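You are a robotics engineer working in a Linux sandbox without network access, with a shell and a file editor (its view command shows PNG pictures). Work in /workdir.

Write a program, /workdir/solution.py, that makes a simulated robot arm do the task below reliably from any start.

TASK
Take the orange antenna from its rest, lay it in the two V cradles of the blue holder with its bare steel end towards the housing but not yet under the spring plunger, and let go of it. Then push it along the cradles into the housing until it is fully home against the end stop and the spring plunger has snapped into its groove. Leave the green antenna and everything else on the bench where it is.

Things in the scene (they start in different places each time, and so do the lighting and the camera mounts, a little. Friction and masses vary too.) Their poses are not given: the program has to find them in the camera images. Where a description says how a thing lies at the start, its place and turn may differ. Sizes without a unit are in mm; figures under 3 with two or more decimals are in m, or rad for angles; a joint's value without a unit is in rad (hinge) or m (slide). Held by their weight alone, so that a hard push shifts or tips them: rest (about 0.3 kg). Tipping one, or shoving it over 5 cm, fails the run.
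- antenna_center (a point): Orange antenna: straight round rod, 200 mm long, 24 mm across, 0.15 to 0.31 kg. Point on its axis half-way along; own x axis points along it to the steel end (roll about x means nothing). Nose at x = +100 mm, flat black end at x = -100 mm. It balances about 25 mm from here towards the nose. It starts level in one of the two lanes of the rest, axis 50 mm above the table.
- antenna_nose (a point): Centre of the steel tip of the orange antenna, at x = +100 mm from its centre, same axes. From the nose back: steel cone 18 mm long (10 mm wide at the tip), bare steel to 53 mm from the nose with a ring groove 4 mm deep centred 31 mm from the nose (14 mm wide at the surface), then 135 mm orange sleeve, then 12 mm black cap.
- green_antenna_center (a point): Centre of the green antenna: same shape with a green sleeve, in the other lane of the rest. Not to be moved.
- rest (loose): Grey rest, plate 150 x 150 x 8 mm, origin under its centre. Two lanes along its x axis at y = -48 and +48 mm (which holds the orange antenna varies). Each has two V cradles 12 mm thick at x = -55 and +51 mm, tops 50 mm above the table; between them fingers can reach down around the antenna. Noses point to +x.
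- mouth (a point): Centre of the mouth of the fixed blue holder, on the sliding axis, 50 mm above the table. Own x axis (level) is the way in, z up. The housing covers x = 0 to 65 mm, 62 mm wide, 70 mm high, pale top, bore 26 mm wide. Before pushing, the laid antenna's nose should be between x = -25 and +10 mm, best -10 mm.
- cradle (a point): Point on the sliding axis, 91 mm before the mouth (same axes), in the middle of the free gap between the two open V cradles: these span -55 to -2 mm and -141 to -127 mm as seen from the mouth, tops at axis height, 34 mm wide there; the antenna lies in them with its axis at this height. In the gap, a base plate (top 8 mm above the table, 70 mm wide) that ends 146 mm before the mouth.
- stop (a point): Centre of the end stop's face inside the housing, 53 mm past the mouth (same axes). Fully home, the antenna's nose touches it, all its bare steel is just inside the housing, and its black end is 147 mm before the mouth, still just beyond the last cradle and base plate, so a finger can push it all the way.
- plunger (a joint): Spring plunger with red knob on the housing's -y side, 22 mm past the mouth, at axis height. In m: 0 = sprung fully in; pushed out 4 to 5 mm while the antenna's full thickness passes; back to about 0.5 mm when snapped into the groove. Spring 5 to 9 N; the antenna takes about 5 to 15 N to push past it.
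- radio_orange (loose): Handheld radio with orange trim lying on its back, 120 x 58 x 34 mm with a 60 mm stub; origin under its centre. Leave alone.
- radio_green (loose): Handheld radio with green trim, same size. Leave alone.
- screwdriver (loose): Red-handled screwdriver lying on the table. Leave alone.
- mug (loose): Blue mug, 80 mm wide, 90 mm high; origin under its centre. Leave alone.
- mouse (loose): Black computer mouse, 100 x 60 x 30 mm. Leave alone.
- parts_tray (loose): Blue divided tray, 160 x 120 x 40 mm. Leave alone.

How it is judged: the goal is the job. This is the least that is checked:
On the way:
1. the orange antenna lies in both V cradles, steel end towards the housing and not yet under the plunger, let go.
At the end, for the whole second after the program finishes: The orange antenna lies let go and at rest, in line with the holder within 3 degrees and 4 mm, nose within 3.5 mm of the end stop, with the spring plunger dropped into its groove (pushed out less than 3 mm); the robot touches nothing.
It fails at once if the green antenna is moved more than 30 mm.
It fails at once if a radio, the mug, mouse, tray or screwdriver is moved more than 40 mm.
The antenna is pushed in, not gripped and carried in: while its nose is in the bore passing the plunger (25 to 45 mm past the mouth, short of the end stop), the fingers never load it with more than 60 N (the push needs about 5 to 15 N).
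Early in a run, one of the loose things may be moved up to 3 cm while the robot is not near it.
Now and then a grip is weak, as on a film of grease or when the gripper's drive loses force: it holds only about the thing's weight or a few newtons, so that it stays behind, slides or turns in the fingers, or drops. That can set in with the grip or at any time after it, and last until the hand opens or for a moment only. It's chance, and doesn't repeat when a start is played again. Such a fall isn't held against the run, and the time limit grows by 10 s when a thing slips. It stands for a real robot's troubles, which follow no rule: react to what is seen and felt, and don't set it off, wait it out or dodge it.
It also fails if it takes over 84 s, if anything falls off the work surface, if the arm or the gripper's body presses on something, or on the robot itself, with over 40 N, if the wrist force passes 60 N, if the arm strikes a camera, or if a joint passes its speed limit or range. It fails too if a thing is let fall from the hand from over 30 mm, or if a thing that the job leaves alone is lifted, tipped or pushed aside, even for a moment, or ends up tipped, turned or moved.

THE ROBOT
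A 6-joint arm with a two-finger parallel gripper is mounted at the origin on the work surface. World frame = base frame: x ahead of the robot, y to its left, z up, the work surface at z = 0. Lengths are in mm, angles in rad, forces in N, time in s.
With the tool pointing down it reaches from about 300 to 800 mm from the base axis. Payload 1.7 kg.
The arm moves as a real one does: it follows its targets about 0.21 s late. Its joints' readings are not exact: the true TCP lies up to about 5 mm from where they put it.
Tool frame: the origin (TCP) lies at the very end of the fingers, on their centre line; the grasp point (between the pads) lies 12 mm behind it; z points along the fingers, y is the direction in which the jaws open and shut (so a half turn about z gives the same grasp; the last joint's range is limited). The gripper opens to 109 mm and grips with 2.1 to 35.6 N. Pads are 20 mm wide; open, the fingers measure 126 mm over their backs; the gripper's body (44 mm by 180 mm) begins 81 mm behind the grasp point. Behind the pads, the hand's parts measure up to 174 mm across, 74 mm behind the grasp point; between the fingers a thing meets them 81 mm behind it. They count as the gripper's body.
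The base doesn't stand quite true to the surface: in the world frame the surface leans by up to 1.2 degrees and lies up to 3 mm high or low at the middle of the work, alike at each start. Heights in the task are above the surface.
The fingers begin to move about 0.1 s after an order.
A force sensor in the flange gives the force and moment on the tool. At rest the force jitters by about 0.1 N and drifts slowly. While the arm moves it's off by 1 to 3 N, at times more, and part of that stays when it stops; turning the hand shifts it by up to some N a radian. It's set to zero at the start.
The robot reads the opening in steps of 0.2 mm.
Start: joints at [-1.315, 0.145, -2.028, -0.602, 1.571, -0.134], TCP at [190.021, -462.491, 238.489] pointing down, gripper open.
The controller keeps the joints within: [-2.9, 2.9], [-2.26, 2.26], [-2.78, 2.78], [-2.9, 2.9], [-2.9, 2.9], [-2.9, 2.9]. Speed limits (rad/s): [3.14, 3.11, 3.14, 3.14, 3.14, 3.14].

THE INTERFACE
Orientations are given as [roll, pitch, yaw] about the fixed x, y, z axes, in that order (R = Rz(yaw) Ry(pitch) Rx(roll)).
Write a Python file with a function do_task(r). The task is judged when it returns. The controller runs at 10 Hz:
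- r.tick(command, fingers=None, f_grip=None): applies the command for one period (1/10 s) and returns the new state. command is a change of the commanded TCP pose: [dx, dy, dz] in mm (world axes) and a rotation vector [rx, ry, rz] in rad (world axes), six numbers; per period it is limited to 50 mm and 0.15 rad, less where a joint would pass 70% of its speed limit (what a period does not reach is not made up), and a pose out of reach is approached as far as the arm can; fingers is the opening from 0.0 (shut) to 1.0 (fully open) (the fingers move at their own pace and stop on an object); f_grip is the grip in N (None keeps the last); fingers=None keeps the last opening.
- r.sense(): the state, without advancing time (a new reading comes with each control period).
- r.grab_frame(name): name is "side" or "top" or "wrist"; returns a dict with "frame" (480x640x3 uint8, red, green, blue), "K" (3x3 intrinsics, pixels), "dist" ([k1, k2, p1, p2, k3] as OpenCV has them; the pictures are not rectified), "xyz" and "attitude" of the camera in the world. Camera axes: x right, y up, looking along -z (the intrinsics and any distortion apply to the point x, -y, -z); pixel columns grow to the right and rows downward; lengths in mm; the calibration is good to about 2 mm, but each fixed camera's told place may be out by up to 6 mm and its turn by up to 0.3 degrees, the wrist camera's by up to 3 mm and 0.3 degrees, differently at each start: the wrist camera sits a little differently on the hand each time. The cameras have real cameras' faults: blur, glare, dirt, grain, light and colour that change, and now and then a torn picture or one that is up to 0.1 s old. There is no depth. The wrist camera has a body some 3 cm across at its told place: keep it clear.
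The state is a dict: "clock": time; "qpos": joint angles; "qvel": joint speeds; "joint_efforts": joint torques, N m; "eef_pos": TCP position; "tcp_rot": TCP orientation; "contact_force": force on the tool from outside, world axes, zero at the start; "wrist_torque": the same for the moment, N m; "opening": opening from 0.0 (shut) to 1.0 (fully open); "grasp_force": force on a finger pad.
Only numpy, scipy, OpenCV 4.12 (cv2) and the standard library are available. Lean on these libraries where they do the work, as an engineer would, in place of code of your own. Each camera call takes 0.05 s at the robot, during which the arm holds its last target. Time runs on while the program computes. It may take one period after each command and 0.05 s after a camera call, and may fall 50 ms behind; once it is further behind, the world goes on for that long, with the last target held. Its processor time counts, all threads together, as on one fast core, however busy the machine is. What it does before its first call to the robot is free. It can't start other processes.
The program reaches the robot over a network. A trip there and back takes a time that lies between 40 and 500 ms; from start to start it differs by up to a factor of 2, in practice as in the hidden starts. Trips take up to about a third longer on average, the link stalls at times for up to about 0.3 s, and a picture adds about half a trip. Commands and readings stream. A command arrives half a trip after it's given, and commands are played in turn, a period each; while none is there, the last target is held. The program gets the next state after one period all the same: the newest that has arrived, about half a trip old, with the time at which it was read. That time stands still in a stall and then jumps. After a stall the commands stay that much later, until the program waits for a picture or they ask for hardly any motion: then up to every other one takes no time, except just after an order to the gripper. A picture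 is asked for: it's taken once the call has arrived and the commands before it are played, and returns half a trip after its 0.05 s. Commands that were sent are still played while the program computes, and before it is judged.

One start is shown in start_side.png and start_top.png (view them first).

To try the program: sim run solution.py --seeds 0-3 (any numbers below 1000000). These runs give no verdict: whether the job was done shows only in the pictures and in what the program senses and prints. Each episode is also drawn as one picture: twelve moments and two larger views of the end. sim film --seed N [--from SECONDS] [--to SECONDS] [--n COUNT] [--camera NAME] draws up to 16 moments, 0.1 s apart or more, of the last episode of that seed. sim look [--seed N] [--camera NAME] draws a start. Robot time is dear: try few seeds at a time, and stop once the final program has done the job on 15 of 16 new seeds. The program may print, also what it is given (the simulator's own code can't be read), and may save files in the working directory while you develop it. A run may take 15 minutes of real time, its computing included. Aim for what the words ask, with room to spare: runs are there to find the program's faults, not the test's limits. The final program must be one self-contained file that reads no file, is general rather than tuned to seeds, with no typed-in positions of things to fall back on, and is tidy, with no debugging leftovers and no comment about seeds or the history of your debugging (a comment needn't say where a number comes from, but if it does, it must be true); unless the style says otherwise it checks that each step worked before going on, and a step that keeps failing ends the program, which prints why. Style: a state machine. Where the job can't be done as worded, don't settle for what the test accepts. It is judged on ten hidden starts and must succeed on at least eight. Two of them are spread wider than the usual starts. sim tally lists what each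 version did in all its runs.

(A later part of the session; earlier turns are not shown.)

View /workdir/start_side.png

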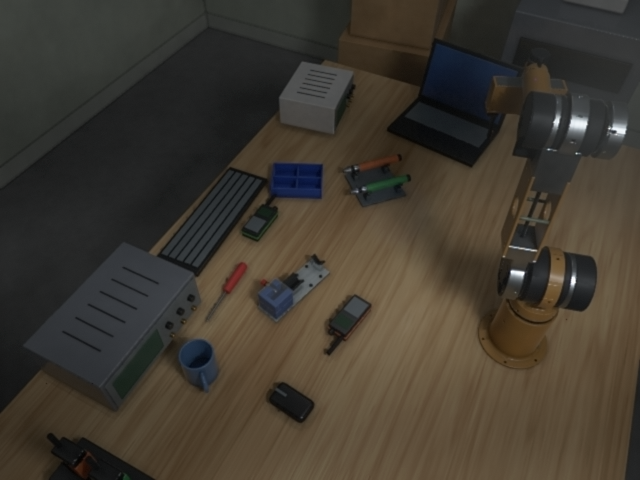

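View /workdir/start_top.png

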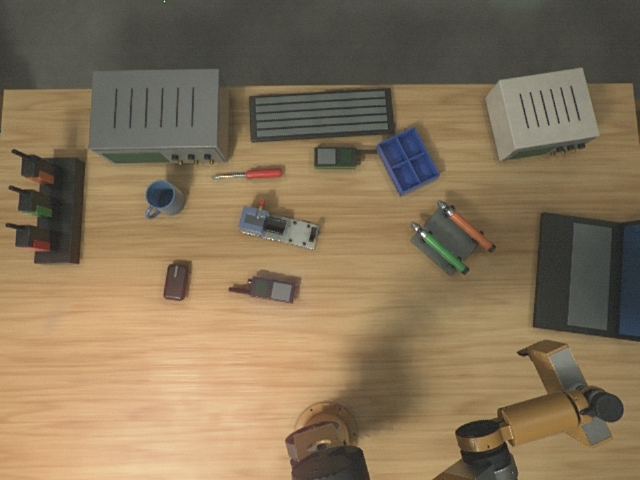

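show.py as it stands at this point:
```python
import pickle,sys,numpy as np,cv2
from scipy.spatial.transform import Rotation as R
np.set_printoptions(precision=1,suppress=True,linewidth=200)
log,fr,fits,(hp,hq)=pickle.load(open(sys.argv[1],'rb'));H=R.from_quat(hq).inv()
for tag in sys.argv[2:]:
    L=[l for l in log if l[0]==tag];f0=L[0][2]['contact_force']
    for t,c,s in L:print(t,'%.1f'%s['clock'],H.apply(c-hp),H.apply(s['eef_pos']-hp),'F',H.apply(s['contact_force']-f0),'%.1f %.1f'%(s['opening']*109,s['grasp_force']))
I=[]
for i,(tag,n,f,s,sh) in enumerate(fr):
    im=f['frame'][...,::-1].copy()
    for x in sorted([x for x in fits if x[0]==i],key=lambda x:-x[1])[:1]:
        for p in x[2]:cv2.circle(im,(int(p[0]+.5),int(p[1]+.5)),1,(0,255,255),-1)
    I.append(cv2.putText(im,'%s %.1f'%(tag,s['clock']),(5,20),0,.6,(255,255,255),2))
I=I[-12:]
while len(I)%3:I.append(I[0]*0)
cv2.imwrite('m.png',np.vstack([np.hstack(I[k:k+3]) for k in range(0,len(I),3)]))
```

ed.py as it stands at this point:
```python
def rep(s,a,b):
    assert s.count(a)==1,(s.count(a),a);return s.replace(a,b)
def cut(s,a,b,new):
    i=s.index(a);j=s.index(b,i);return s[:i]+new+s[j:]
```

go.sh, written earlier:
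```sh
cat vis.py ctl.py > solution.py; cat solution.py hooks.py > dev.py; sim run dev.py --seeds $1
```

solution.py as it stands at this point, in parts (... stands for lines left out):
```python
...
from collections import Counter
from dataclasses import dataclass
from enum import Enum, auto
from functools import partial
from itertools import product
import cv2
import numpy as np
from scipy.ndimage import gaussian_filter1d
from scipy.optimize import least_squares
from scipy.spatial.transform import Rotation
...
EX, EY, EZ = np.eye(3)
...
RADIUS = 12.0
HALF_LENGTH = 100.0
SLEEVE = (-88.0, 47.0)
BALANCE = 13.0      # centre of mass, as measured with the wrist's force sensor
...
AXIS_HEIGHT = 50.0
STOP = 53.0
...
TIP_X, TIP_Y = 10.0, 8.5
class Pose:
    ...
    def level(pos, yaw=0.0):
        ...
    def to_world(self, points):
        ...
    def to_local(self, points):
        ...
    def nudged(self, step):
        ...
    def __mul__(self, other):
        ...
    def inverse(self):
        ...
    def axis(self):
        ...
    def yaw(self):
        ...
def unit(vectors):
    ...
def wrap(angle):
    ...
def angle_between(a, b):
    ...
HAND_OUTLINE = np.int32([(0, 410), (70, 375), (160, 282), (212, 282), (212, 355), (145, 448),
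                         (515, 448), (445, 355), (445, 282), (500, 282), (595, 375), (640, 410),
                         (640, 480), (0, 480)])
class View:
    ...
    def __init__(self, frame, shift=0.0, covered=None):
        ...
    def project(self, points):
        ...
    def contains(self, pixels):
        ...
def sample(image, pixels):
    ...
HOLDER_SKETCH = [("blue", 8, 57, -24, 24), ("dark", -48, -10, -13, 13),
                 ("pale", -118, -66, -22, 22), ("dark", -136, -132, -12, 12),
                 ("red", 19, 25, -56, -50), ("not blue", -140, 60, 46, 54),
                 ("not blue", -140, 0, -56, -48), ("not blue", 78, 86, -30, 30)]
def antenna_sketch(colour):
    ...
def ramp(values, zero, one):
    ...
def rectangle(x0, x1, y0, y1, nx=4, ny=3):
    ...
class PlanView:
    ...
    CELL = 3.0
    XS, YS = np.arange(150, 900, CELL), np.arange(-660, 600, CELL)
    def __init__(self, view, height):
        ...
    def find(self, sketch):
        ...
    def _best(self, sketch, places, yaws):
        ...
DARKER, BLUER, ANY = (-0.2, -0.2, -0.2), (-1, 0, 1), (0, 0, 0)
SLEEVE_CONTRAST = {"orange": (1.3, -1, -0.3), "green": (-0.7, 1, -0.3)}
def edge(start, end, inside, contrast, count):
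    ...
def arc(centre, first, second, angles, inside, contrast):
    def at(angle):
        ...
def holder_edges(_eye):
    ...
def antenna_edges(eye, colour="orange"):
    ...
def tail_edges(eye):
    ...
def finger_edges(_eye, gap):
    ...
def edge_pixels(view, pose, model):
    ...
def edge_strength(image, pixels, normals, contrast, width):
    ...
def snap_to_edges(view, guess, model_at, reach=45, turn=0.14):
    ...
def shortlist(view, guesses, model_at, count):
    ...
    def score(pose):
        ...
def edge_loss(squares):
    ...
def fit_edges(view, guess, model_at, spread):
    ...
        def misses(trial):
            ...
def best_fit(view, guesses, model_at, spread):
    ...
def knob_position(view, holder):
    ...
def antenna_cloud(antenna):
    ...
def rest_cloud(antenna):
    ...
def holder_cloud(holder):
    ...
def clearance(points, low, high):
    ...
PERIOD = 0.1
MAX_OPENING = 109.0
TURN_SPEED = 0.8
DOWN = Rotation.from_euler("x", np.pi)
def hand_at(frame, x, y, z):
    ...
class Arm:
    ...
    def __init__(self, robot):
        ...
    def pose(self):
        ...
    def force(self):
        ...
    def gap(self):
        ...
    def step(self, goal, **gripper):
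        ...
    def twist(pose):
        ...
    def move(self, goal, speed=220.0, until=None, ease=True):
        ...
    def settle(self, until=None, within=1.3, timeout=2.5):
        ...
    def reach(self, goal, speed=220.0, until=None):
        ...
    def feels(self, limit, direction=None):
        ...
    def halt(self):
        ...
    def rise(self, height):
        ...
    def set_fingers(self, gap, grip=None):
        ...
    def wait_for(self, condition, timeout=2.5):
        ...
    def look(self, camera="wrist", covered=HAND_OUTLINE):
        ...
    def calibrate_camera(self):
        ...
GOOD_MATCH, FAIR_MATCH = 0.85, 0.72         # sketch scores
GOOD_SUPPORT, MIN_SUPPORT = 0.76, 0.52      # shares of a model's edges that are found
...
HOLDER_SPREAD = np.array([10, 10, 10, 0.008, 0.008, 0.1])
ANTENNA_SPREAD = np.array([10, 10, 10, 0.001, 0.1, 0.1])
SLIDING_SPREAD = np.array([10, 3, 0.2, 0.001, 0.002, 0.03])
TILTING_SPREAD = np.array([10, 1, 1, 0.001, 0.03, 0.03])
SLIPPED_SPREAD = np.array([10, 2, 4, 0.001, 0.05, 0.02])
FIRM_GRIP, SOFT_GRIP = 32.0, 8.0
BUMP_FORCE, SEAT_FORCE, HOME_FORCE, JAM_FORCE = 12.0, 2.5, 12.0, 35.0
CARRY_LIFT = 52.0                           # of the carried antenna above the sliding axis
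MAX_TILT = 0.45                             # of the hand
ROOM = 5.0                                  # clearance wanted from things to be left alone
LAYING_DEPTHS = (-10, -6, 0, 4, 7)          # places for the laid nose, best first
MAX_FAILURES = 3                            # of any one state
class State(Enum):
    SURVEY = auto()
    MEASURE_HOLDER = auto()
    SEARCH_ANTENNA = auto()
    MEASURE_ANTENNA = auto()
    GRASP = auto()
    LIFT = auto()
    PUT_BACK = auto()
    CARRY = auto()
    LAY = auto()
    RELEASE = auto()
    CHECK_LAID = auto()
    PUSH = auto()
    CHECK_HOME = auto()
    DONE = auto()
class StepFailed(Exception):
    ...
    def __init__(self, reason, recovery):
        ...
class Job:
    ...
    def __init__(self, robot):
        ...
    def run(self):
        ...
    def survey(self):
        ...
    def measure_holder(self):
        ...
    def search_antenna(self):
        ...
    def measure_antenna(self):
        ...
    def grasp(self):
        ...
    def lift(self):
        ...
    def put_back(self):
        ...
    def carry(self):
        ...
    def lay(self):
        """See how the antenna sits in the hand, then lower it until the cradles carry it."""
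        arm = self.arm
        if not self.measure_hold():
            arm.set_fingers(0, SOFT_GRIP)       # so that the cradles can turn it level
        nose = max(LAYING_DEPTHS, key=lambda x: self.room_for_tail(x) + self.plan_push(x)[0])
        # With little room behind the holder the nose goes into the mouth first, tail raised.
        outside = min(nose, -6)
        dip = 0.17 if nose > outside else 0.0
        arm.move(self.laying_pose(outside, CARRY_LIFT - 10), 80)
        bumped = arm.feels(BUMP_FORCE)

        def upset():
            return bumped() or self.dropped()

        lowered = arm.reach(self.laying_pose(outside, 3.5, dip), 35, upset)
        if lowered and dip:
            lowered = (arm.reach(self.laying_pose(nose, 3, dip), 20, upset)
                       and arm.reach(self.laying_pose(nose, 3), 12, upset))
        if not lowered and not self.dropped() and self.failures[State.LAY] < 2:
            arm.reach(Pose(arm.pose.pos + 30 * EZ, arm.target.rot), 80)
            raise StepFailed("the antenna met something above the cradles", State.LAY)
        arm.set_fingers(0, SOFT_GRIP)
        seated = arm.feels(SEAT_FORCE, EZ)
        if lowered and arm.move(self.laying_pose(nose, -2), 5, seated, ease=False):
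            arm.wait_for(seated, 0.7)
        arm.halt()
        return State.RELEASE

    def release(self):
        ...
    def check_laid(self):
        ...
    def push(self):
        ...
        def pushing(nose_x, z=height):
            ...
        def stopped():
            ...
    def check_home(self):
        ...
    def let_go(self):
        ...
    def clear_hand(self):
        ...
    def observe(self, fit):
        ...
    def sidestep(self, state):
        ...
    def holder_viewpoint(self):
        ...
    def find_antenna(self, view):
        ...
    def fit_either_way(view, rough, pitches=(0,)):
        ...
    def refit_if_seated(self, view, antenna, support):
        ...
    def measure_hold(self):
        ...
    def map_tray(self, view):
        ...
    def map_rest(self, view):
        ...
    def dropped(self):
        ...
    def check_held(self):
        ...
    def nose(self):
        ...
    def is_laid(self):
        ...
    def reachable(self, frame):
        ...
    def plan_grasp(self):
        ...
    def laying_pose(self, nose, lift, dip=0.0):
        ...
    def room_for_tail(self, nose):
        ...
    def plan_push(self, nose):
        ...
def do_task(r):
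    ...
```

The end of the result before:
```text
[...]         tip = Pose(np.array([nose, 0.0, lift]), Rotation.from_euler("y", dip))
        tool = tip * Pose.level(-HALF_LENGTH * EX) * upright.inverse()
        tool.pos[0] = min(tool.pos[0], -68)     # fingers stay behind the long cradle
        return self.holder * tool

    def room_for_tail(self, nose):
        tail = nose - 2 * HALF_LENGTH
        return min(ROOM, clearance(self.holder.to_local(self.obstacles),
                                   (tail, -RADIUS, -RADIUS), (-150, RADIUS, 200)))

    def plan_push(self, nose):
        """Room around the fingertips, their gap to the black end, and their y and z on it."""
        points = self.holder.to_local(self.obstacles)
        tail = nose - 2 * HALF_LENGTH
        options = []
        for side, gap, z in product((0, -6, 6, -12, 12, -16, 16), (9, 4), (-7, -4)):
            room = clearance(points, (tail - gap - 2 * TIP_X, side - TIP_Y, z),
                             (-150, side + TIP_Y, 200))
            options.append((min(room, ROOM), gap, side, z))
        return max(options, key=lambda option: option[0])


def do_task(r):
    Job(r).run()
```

```bash
cd /workdir; sim film --seed 2002 --from 13 --to 29 --n 12 --camera wrist; cp $(ls -t pics/part* | head -1) m2.png; sh go.sh 2002 | tee o.txt; python3 show.py $(grep -o 'd/r_.*pkl' o.txt) lay | head -32 | tail -22
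```

View /workdir/m2.png

```text
picture: /workdir/pics/part_2_2002.png
seed 2002: ran (38.71 s, 1.01 s of it while the program computed)
  peaks (forces smoothed over 0.04 s; joint_speed as a share of its limit): {'wrist_N': 24.12, 'joint_speed': 0.28}
  printed:
    0.6 survey [-0.6  1.  -0.6] 1.0 m0.95 m0.97
    5.2 measure_holder [495.3 204.2  54.7] [ 0.1 -0.8 78.1] knob 47.0 0.95
    8.5 measure_antenna [ 445.6 -394.9   45.4] [ 0.   0.3 -5.6] 0.9 0.67 0.91 0.0
    12.3 grasp [-13.    0.1 -14. ] [-180.    -0.4   -0. ] 23.4
    14.2 measure_hold [-13.   -0.1 -13.9] [-180.    -0.5    0. ] 0.91 0.89
    14.2 lift 
    17.5 carry 
    17.9 measure_hold [-13.    0.1 -13.9] [-180.    -0.4    0.1] 0.94 0.91
    21.2 lay 
    22.4 release [-110.    -0.1   -0.1] [-0.1 -0.1  0. ]
    The antenna lies in the cradles, its nose at -10.5 mm.
    24.1 check_laid [-110.5   -0.3    0.1] [ 0.  0. -0.] 0.92 0.67 0.95
    34.9 push (5.0, 9, 0, -7)
    The nose is 0.2 mm from the stop, the plunger 0.8 mm out.
    37.2 check_home [-47.2   0.2  -0. ] [-0.  -0.   0.1] 0.87 0.89 0.88
    Done after 37.2 s: antenna home, plunger in its groove.
    d/r_495_204.pkl
seed 2002 drawn, picture: /workdir/pics/film_44_2002.png
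1 run
lay 19.0 [-96.8   0.2  -0.5] [-96.6  -0.1  20.1] F [0.  0.7 0.1] 23.4 32.0
lay 19.1 [-96.8   0.2  -4.5] [-96.7   0.1  15. ] F [0.8 0.3 1.2] 23.4 32.0
lay 19.2 [-96.8   0.2  -7.5] [-96.7   0.1  10.7] F [ 0.1 -0.5  0.6] 23.4 32.0
lay 19.4 [-96.8   0.2  -9.4] [-96.7   0.2   5.5] F [ 0.6 -0.1  0.4] 23.4 32.0
lay 19.4 [-96.8   0.2 -10.1] [-96.7   0.3   1.2] F [-0.6  0.   0.3] 23.4 32.0
lay 19.6 [-96.8   0.2 -10.1] [-96.8   0.3  -3.2] F [-0.1  0.   0.1] 23.4 32.0
lay 19.6 [-96.8   0.2 -10.1] [-96.8   0.3  -6.4] F [0.4 0.3 0.5] 23.4 32.0
lay 19.7 [-96.8   0.2 -10.1] [-96.8   0.3  -8.3] F [ 0.1  0.3 -0.2] 23.4 32.0
lay 19.8 [-96.8   0.2 -10.1] [-96.8   0.3  -9.4] F [ 0.8 -0.5  0.2] 23.4 32.0
lay 19.9 [-96.8   0.2 -10.1] [-96.7   0.2  -9.7] F [0.6 0.1 0.6] 23.4 32.0
lay 20.1 [-96.8   0.2 -10.6] [-96.7   0.1  -9.8] F [0.6 0.2 0.5] 23.4 32.0
lay 20.1 [-96.8   0.2 -11. ] [-96.7   0.1  -9.8] F [0.5 0.4 0.2] 23.7 8.0
lay 20.2 [-96.8   0.2 -11.5] [-96.7   0.1  -9.9] F [0.3 0.2 0.5] 23.7 8.0
lay 20.4 [-96.8   0.2 -11.9] [-96.7   0.1 -10.1] F [0.2 0.3 0.8] 23.7 8.0
lay 20.4 [-96.8   0.2 -12.4] [-96.7   0.2 -10.4] F [0.4 0.3 0.6] 23.7 8.0
lay 20.6 [-96.8   0.2 -12.8] [-96.7   0.2 -10.9] F [0.  0.4 0.4] 23.7 8.0
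lay 20.6 [-96.8   0.2 -13.3] [-96.8   0.3 -11.4] F [0.4 0.2 0.2] 23.7 8.0
lay 20.8 [-96.8   0.2 -13.8] [-96.8   0.3 -11.8] F [ 0.2 -0.   0.2] 23.7 8.0
lay 20.8 [-96.8   0.2 -14.2] [-96.8   0.3 -12.2] F [ 0.3 -0.1  0.2] 23.7 8.0
lay 20.9 [-96.8   0.2 -14.7] [-96.8   0.2 -12.7] F [ 0.4 -0.3  1.1] 23.7 8.0
lay 21.1 [-96.8   0.2 -15.1] [-96.7   0.  -12.9] F [ 0.2 -0.6  2.7] 23.7 8.0
lay 21.1 [-96.8   0.2 -15.6] [-96.7   0.  -13.2] F [0.6 0.6 4.1] 23.7 8.0
```

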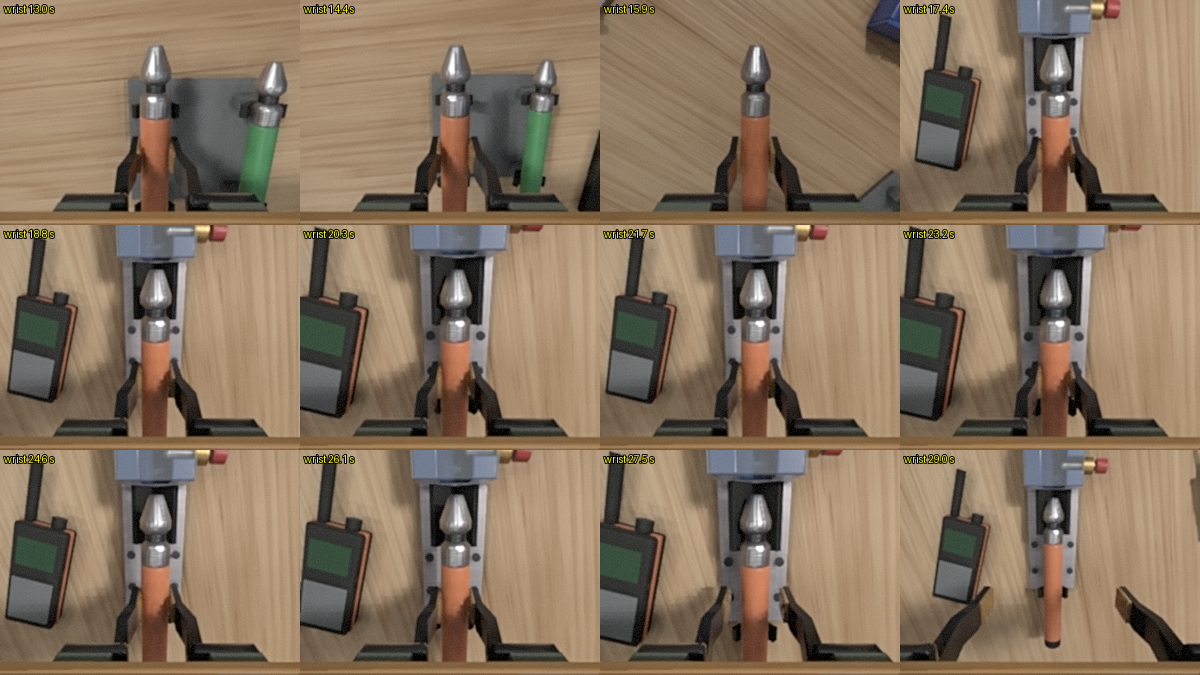

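```bash
cd /workdir; cat > e4.py <<'E'
from ed import *
s=open('ctl.py').read()
s=rep(s,'''        if not lowered and not self.dropped() and self.failures[State.LAY] < 2:
''','''        # An antenna that has sunk in the pads meets the cradles a little early.
        landed = not dip and arm.pose.pos[2] < self.laying_pose(nose, 12).pos[2]
        if not (lowered or landed or self.dropped()) and self.failures[State.LAY] < 2:
''')
open('ctl.py','w').write(s)
E
python3 e4.py; cat vis.py ctl.py > solution.py; sim run solution.py --seeds 3000-3007 | grep -v -e drawn -e printed:
```

```text
seed 3000: ran (36.82 s, 0.93 s of it while the program computed)
  peaks (forces smoothed over 0.04 s; joint_speed as a share of its limit): {'wrist_N': 24.08, 'joint_speed': 0.29}
    The antenna lies in the cradles, its nose at -10.2 mm.
    The nose is 0.5 mm from the stop, the plunger 0.8 mm out.
    Done after 35.3 s: antenna home, plunger in its groove.
seed 3001: ran (36.26 s, 1.01 s of it while the program computed)
  peaks (forces smoothed over 0.04 s; joint_speed as a share of its limit): {'wrist_N': 15.25, 'joint_speed': 0.27}
    The antenna lies in the cradles, its nose at -11.0 mm.
    The nose is 0.7 mm from the stop, the plunger 0.8 mm out.
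    Done after 34.8 s: antenna home, plunger in its groove.
seed 3002: ran (36.88 s, 0.98 s of it while the program computed)
  peaks (forces smoothed over 0.04 s; joint_speed as a share of its limit): {'wrist_N': 15.48, 'joint_speed': 0.21}
    The antenna lies in the cradles, its nose at -10.6 mm.
    The nose is 0.5 mm from the stop, the plunger 0.8 mm out.
    Done after 35.4 s: antenna home, plunger in its groove.
seed 3003: ran (36.45 s, 0.97 s of it while the program computed)
  peaks (forces smoothed over 0.04 s; joint_speed as a share of its limit): {'wrist_N': 13.76, 'joint_speed': 0.2}
    The antenna lies in the cradles, its nose at -10.7 mm.
    The nose is 0.4 mm from the stop, the plunger 0.5 mm out.
    Done after 35.0 s: antenna home, plunger in its groove.
seed 3004: ran (37.34 s, 1.03 s of it while the program computed)
  peaks (forces smoothed over 0.04 s; joint_speed as a share of its limit): {'wrist_N': 17.54, 'joint_speed': 0.27}
    The antenna lies in the cradles, its nose at -9.8 mm.
    The nose is 0.7 mm from the stop, the plunger 0.8 mm out.
    Done after 35.9 s: antenna home, plunger in its groove.
seed 3005: ran (35.45 s, 0.97 s of it while the program computed)
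  peaks (forces smoothed over 0.04 s; joint_speed as a share of its limit): {'wrist_N': 21.27, 'joint_speed': 0.25}
    The antenna lies in the cradles, its nose at -9.8 mm.
    The nose is 1.1 mm from the stop, the plunger 0.8 mm out.
    Done after 34.0 s: antenna home, plunger in its groove.
seed 3006: ran (36.29 s, 1.01 s of it while the program computed)
  peaks (forces smoothed over 0.04 s; joint_speed as a share of its limit): {'wrist_N': 14.69, 'joint_speed': 0.22}
    The antenna lies in the cradles, its nose at -10.2 mm.
    The nose is 0.7 mm from the stop, the plunger 0.8 mm out.
    Done after 34.8 s: antenna home, plunger in its groove.
seed 3007: ran (36.92 s, 1.18 s of it while the program computed)
  peaks (forces smoothed over 0.04 s; joint_speed as a share of its limit): {'wrist_N': 17.8, 'joint_speed': 0.27}
    The antenna lies in the cradles, its nose at -9.9 mm.
    The nose is 0.2 mm from the stop, the plunger 0.5 mm out.
    Done after 35.5 s: antenna home, plunger in its groove.
8 run
```

```bash
cd /workdir; sim run solution.py --seeds 3008-3015 | grep -v -e drawn -e printed: ; python3 -c "
import cv2,glob,numpy as np
I=[cv2.putText(cv2.resize(cv2.imread(glob.glob(f'pics/film_*_{s}.png')[0])[675:,150:1130],None,fx=.66,fy=.66,interpolation=3),str(s),(5,20),0,.6,(255,255,255),2) for s in range(3000,3016)];I+=[I[0]*0]*2
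cv2.imwrite('m.png',np.vstack([np.hstack(I[k:k+3]) for k in range(0,18,3)]))"; sim tally
```

View /workdir/m.png

```text
seed 3008: ran (37.18 s, 0.98 s of it while the program computed)
  peaks (forces smoothed over 0.04 s; joint_speed as a share of its limit): {'wrist_N': 16.04, 'joint_speed': 0.21}
    The antenna lies in the cradles, its nose at -9.9 mm.
    The nose is 0.4 mm from the stop, the plunger 0.8 mm out.
    Done after 35.7 s: antenna home, plunger in its groove.
seed 3009: ran (37.2 s, 1.07 s of it while the program computed)
  peaks (forces smoothed over 0.04 s; joint_speed as a share of its limit): {'wrist_N': 27.08, 'joint_speed': 0.28}
    The antenna lies in the cradles, its nose at -10.5 mm.
    The nose is 1.4 mm from the stop, the plunger 0.8 mm out.
    Done after 35.7 s: antenna home, plunger in its groove.
seed 3010: ran (40.37 s, 3.02 s of it while the program computed)
  peaks (forces smoothed over 0.04 s; joint_speed as a share of its limit): {'wrist_N': 17.05, 'joint_speed': 0.23}
    The antenna lies in the cradles, its nose at -9.7 mm.
    The nose is -0.3 mm from the stop, the plunger 0.5 mm out.
    Done after 38.9 s: antenna home, plunger in its groove.
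seed 3011: ran (35.97 s, 1.23 s of it while the program computed)
  peaks (forces smoothed over 0.04 s; joint_speed as a share of its limit): {'wrist_N': 15.74, 'joint_speed': 0.21}
    The antenna lies in the cradles, its nose at -10.1 mm.
    The nose is 0.2 mm from the stop, the plunger 0.5 mm out.
    Done after 34.5 s: antenna home, plunger in its groove.
seed 3012: ran (34.48 s, 0.97 s of it while the program computed)
  peaks (forces smoothed over 0.04 s; joint_speed as a share of its limit): {'wrist_N': 14.52, 'joint_speed': 0.23}
    The antenna lies in the cradles, its nose at -9.9 mm.
    The nose is 0.7 mm from the stop, the plunger 0.5 mm out.
    Done after 33.0 s: antenna home, plunger in its groove.
seed 3013: ran (36.41 s, 1.12 s of it while the program computed)
  peaks (forces smoothed over 0.04 s; joint_speed as a share of its limit): {'wrist_N': 17.87, 'joint_speed': 0.25}
    The antenna lies in the cradles, its nose at -9.9 mm.
    The nose is 0.3 mm from the stop, the plunger 0.8 mm out.
    Done after 34.9 s: antenna home, plunger in its groove.
seed 3014: ran (34.55 s, 0.91 s of it while the program computed)
  peaks (forces smoothed over 0.04 s; joint_speed as a share of its limit): {'wrist_N': 13.55, 'joint_speed': 0.31}
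    The antenna lies in the cradles, its nose at -10.5 mm.
    The nose is 0.1 mm from the stop, the plunger 0.8 mm out.
    Done after 33.1 s: antenna home, plunger in its groove.
seed 3015: ran (34.69 s, 0.88 s of it while the program computed)
  peaks (forces smoothed over 0.04 s; joint_speed as a share of its limit): {'wrist_N': 15.59, 'joint_speed': 0.23}
    The antenna lies in the cradles, its nose at -10.8 mm.
    The nose is 0.6 mm from the stop, the plunger 0.8 mm out.
    Done after 33.2 s: antenna home, plunger in its groove.
8 run
versions 1-6: 19 runs
version 7, inj.py: 1 runs, on seeds 7; peak wrist force 21 N, highest fall 66 mm, largest shift of a thing to be left alone 0 mm
version 8, inj.py: 1 runs, on seeds 10; peak wrist force 18 N, highest fall 32 mm, largest shift of a thing to be left alone 0 mm
version 9, inj.py: 1 runs, on seeds 12; peak wrist force 18 N, highest fall 0 mm, largest shift of a thing to be left alone 0 mm
version 10, inj.py: 1 runs, on seeds 12; peak wrist force 19 N, highest fall 0 mm, largest shift of a thing to be left alone 0 mm
version 11, inj.py: 1 runs, on seeds 13; peak wrist force 18 N, highest fall 0 mm, largest shift of a thing to be left alone 0 mm
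version 12, inj.py: 1 runs, on seeds 14; peak wrist force 16 N, highest fall 25 mm, largest shift of a thing to be left alone 2 mm
version 13, inj.py: 1 runs, on seeds 21; peak wrist force 15 N, highest fall 32 mm, largest shift of a thing to be left alone 0 mm
version 14, solution.py: 8 runs, on seeds 1000-1007; peak wrist force 22 N, highest fall 0 mm, largest shift of a thing to be left alone 1 mm
version 15, dev.py: 1 runs, on seeds 1003; peak wrist force 15 N, highest fall 0 mm, largest shift of a thing to be left alone 1 mm
version 16, solution.py: 8 runs, on seeds 2000-2007; peak wrist force 25 N, highest fall 0 mm, largest shift of a thing to be left alone 1 mm
version 17, dev.py: 1 runs, on seeds 2002; peak wrist force 24 N, highest fall 0 mm, largest shift of a thing to be left alone 0 mm
version 18, solution.py as it stands: 16 runs, on seeds 3000-3015; peak wrist force 27 N, highest fall 0 mm, largest shift of a thing to be left alone 1 mm
```

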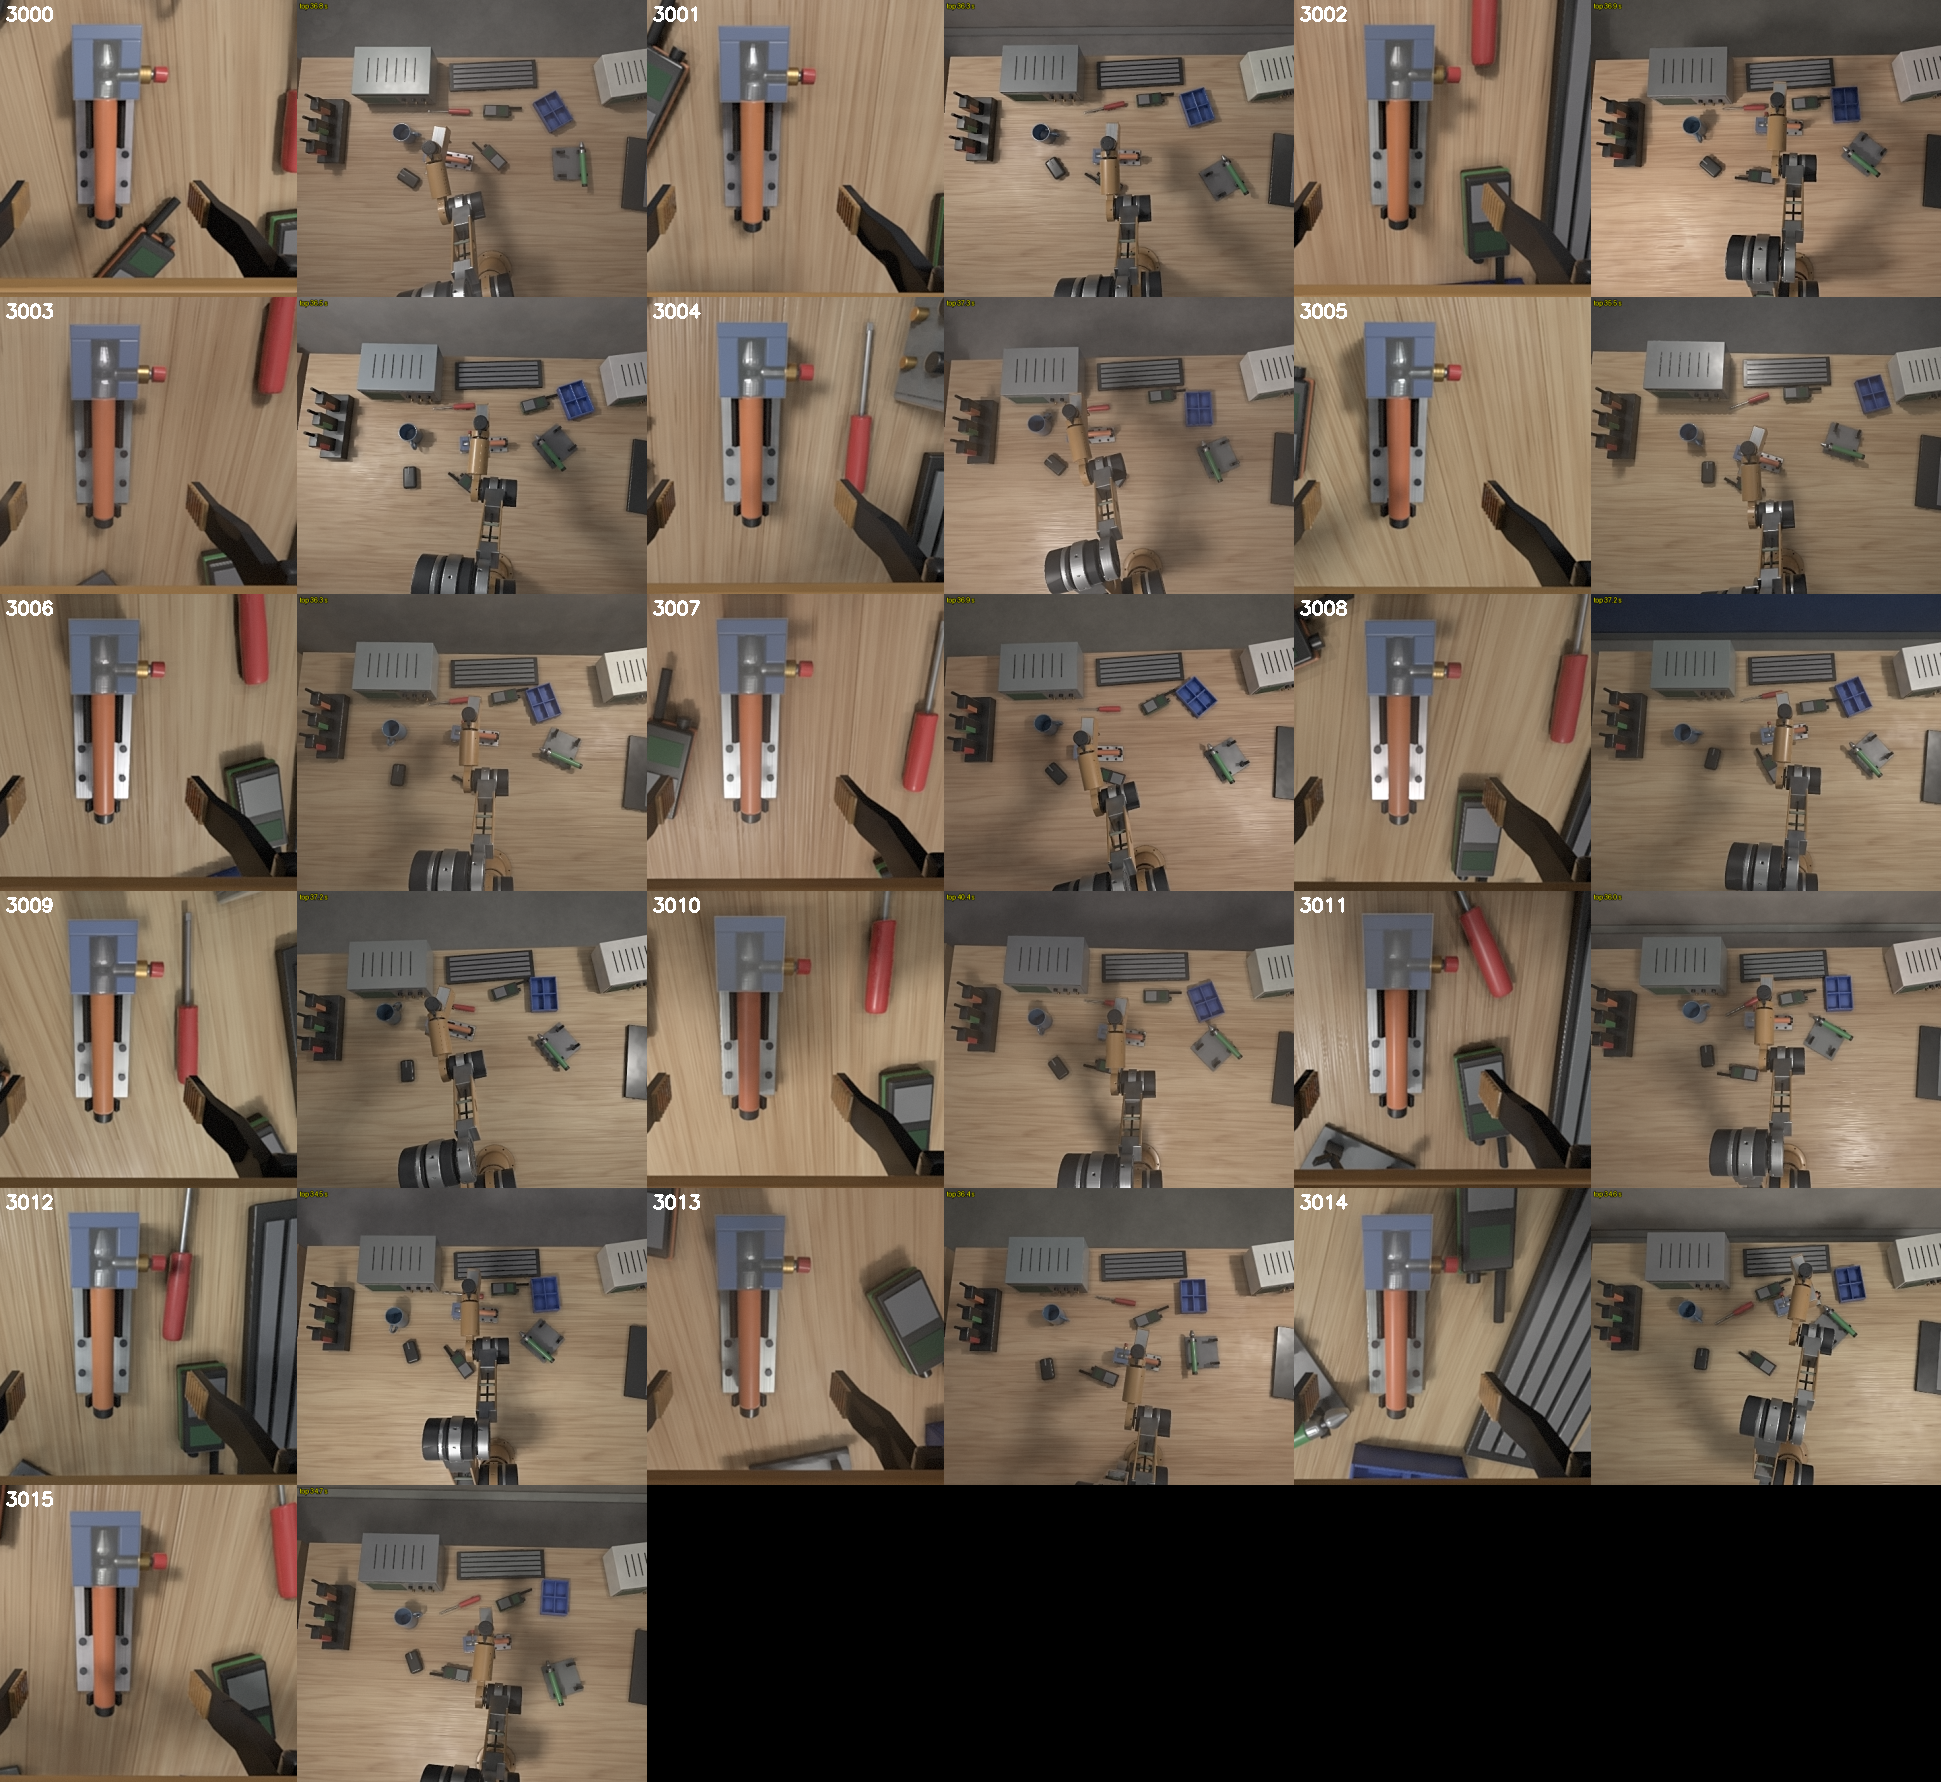

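```bash
cd /workdir; sim tally dev.py; grep -nE 'open\(|pickle|[Ss]eed|debug' solution.py; mkdir -p dev; mv probe*.py t[0-9]*.py e[0-9].py ed.py meas.py off.py crop.py show.py hooks.py dev.py inj.* go.sh vis.py ctl.py o.txt m.png m2.png L d dev/; ls
```

```text
versions 1-6: 19 runs
version 7, inj.py: 1 runs, on seeds 7; peak wrist force 21 N, highest fall 66 mm, largest shift of a thing to be left alone 0 mm
version 8, inj.py: 1 runs, on seeds 10; peak wrist force 18 N, highest fall 32 mm, largest shift of a thing to be left alone 0 mm
version 9, inj.py: 1 runs, on seeds 12; peak wrist force 18 N, highest fall 0 mm, largest shift of a thing to be left alone 0 mm
version 10, inj.py: 1 runs, on seeds 12; peak wrist force 19 N, highest fall 0 mm, largest shift of a thing to be left alone 0 mm
version 11, inj.py: 1 runs, on seeds 13; peak wrist force 18 N, highest fall 0 mm, largest shift of a thing to be left alone 0 mm
version 12, inj.py: 1 runs, on seeds 14; peak wrist force 16 N, highest fall 25 mm, largest shift of a thing to be left alone 2 mm
version 13, inj.py: 1 runs, on seeds 21; peak wrist force 15 N, highest fall 32 mm, largest shift of a thing to be left alone 0 mm
version 14, solution.py: 8 runs, on seeds 1000-1007; peak wrist force 22 N, highest fall 0 mm, largest shift of a thing to be left alone 1 mm
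version 15, dev.py: 1 runs, on seeds 1003; peak wrist force 15 N, highest fall 0 mm, largest shift of a thing to be left alone 1 mm
version 16, solution.py: 8 runs, on seeds 2000-2007; peak wrist force 25 N, highest fall 0 mm, largest shift of a thing to be left alone 1 mm
version 17, dev.py as it stands: 1 runs, on seeds 2002; peak wrist force 24 N, highest fall 0 mm, largest shift of a thing to be left alone 0 mm
version 18, solution.py: 16 runs, on seeds 3000-3015; peak wrist force 27 N, highest fall 0 mm, largest shift of a thing to be left alone 1 mm
183:        seeds = self.points[::stride, ::stride][patches[::stride, ::stride] > 0.6]
184:        if not len(seeds):
186:        place, yaw, _ = self._best(sketch, seeds, np.radians(np.arange(0, 360, 6)))
dev
pics
solution.py
start_side.png
start_top.png
```

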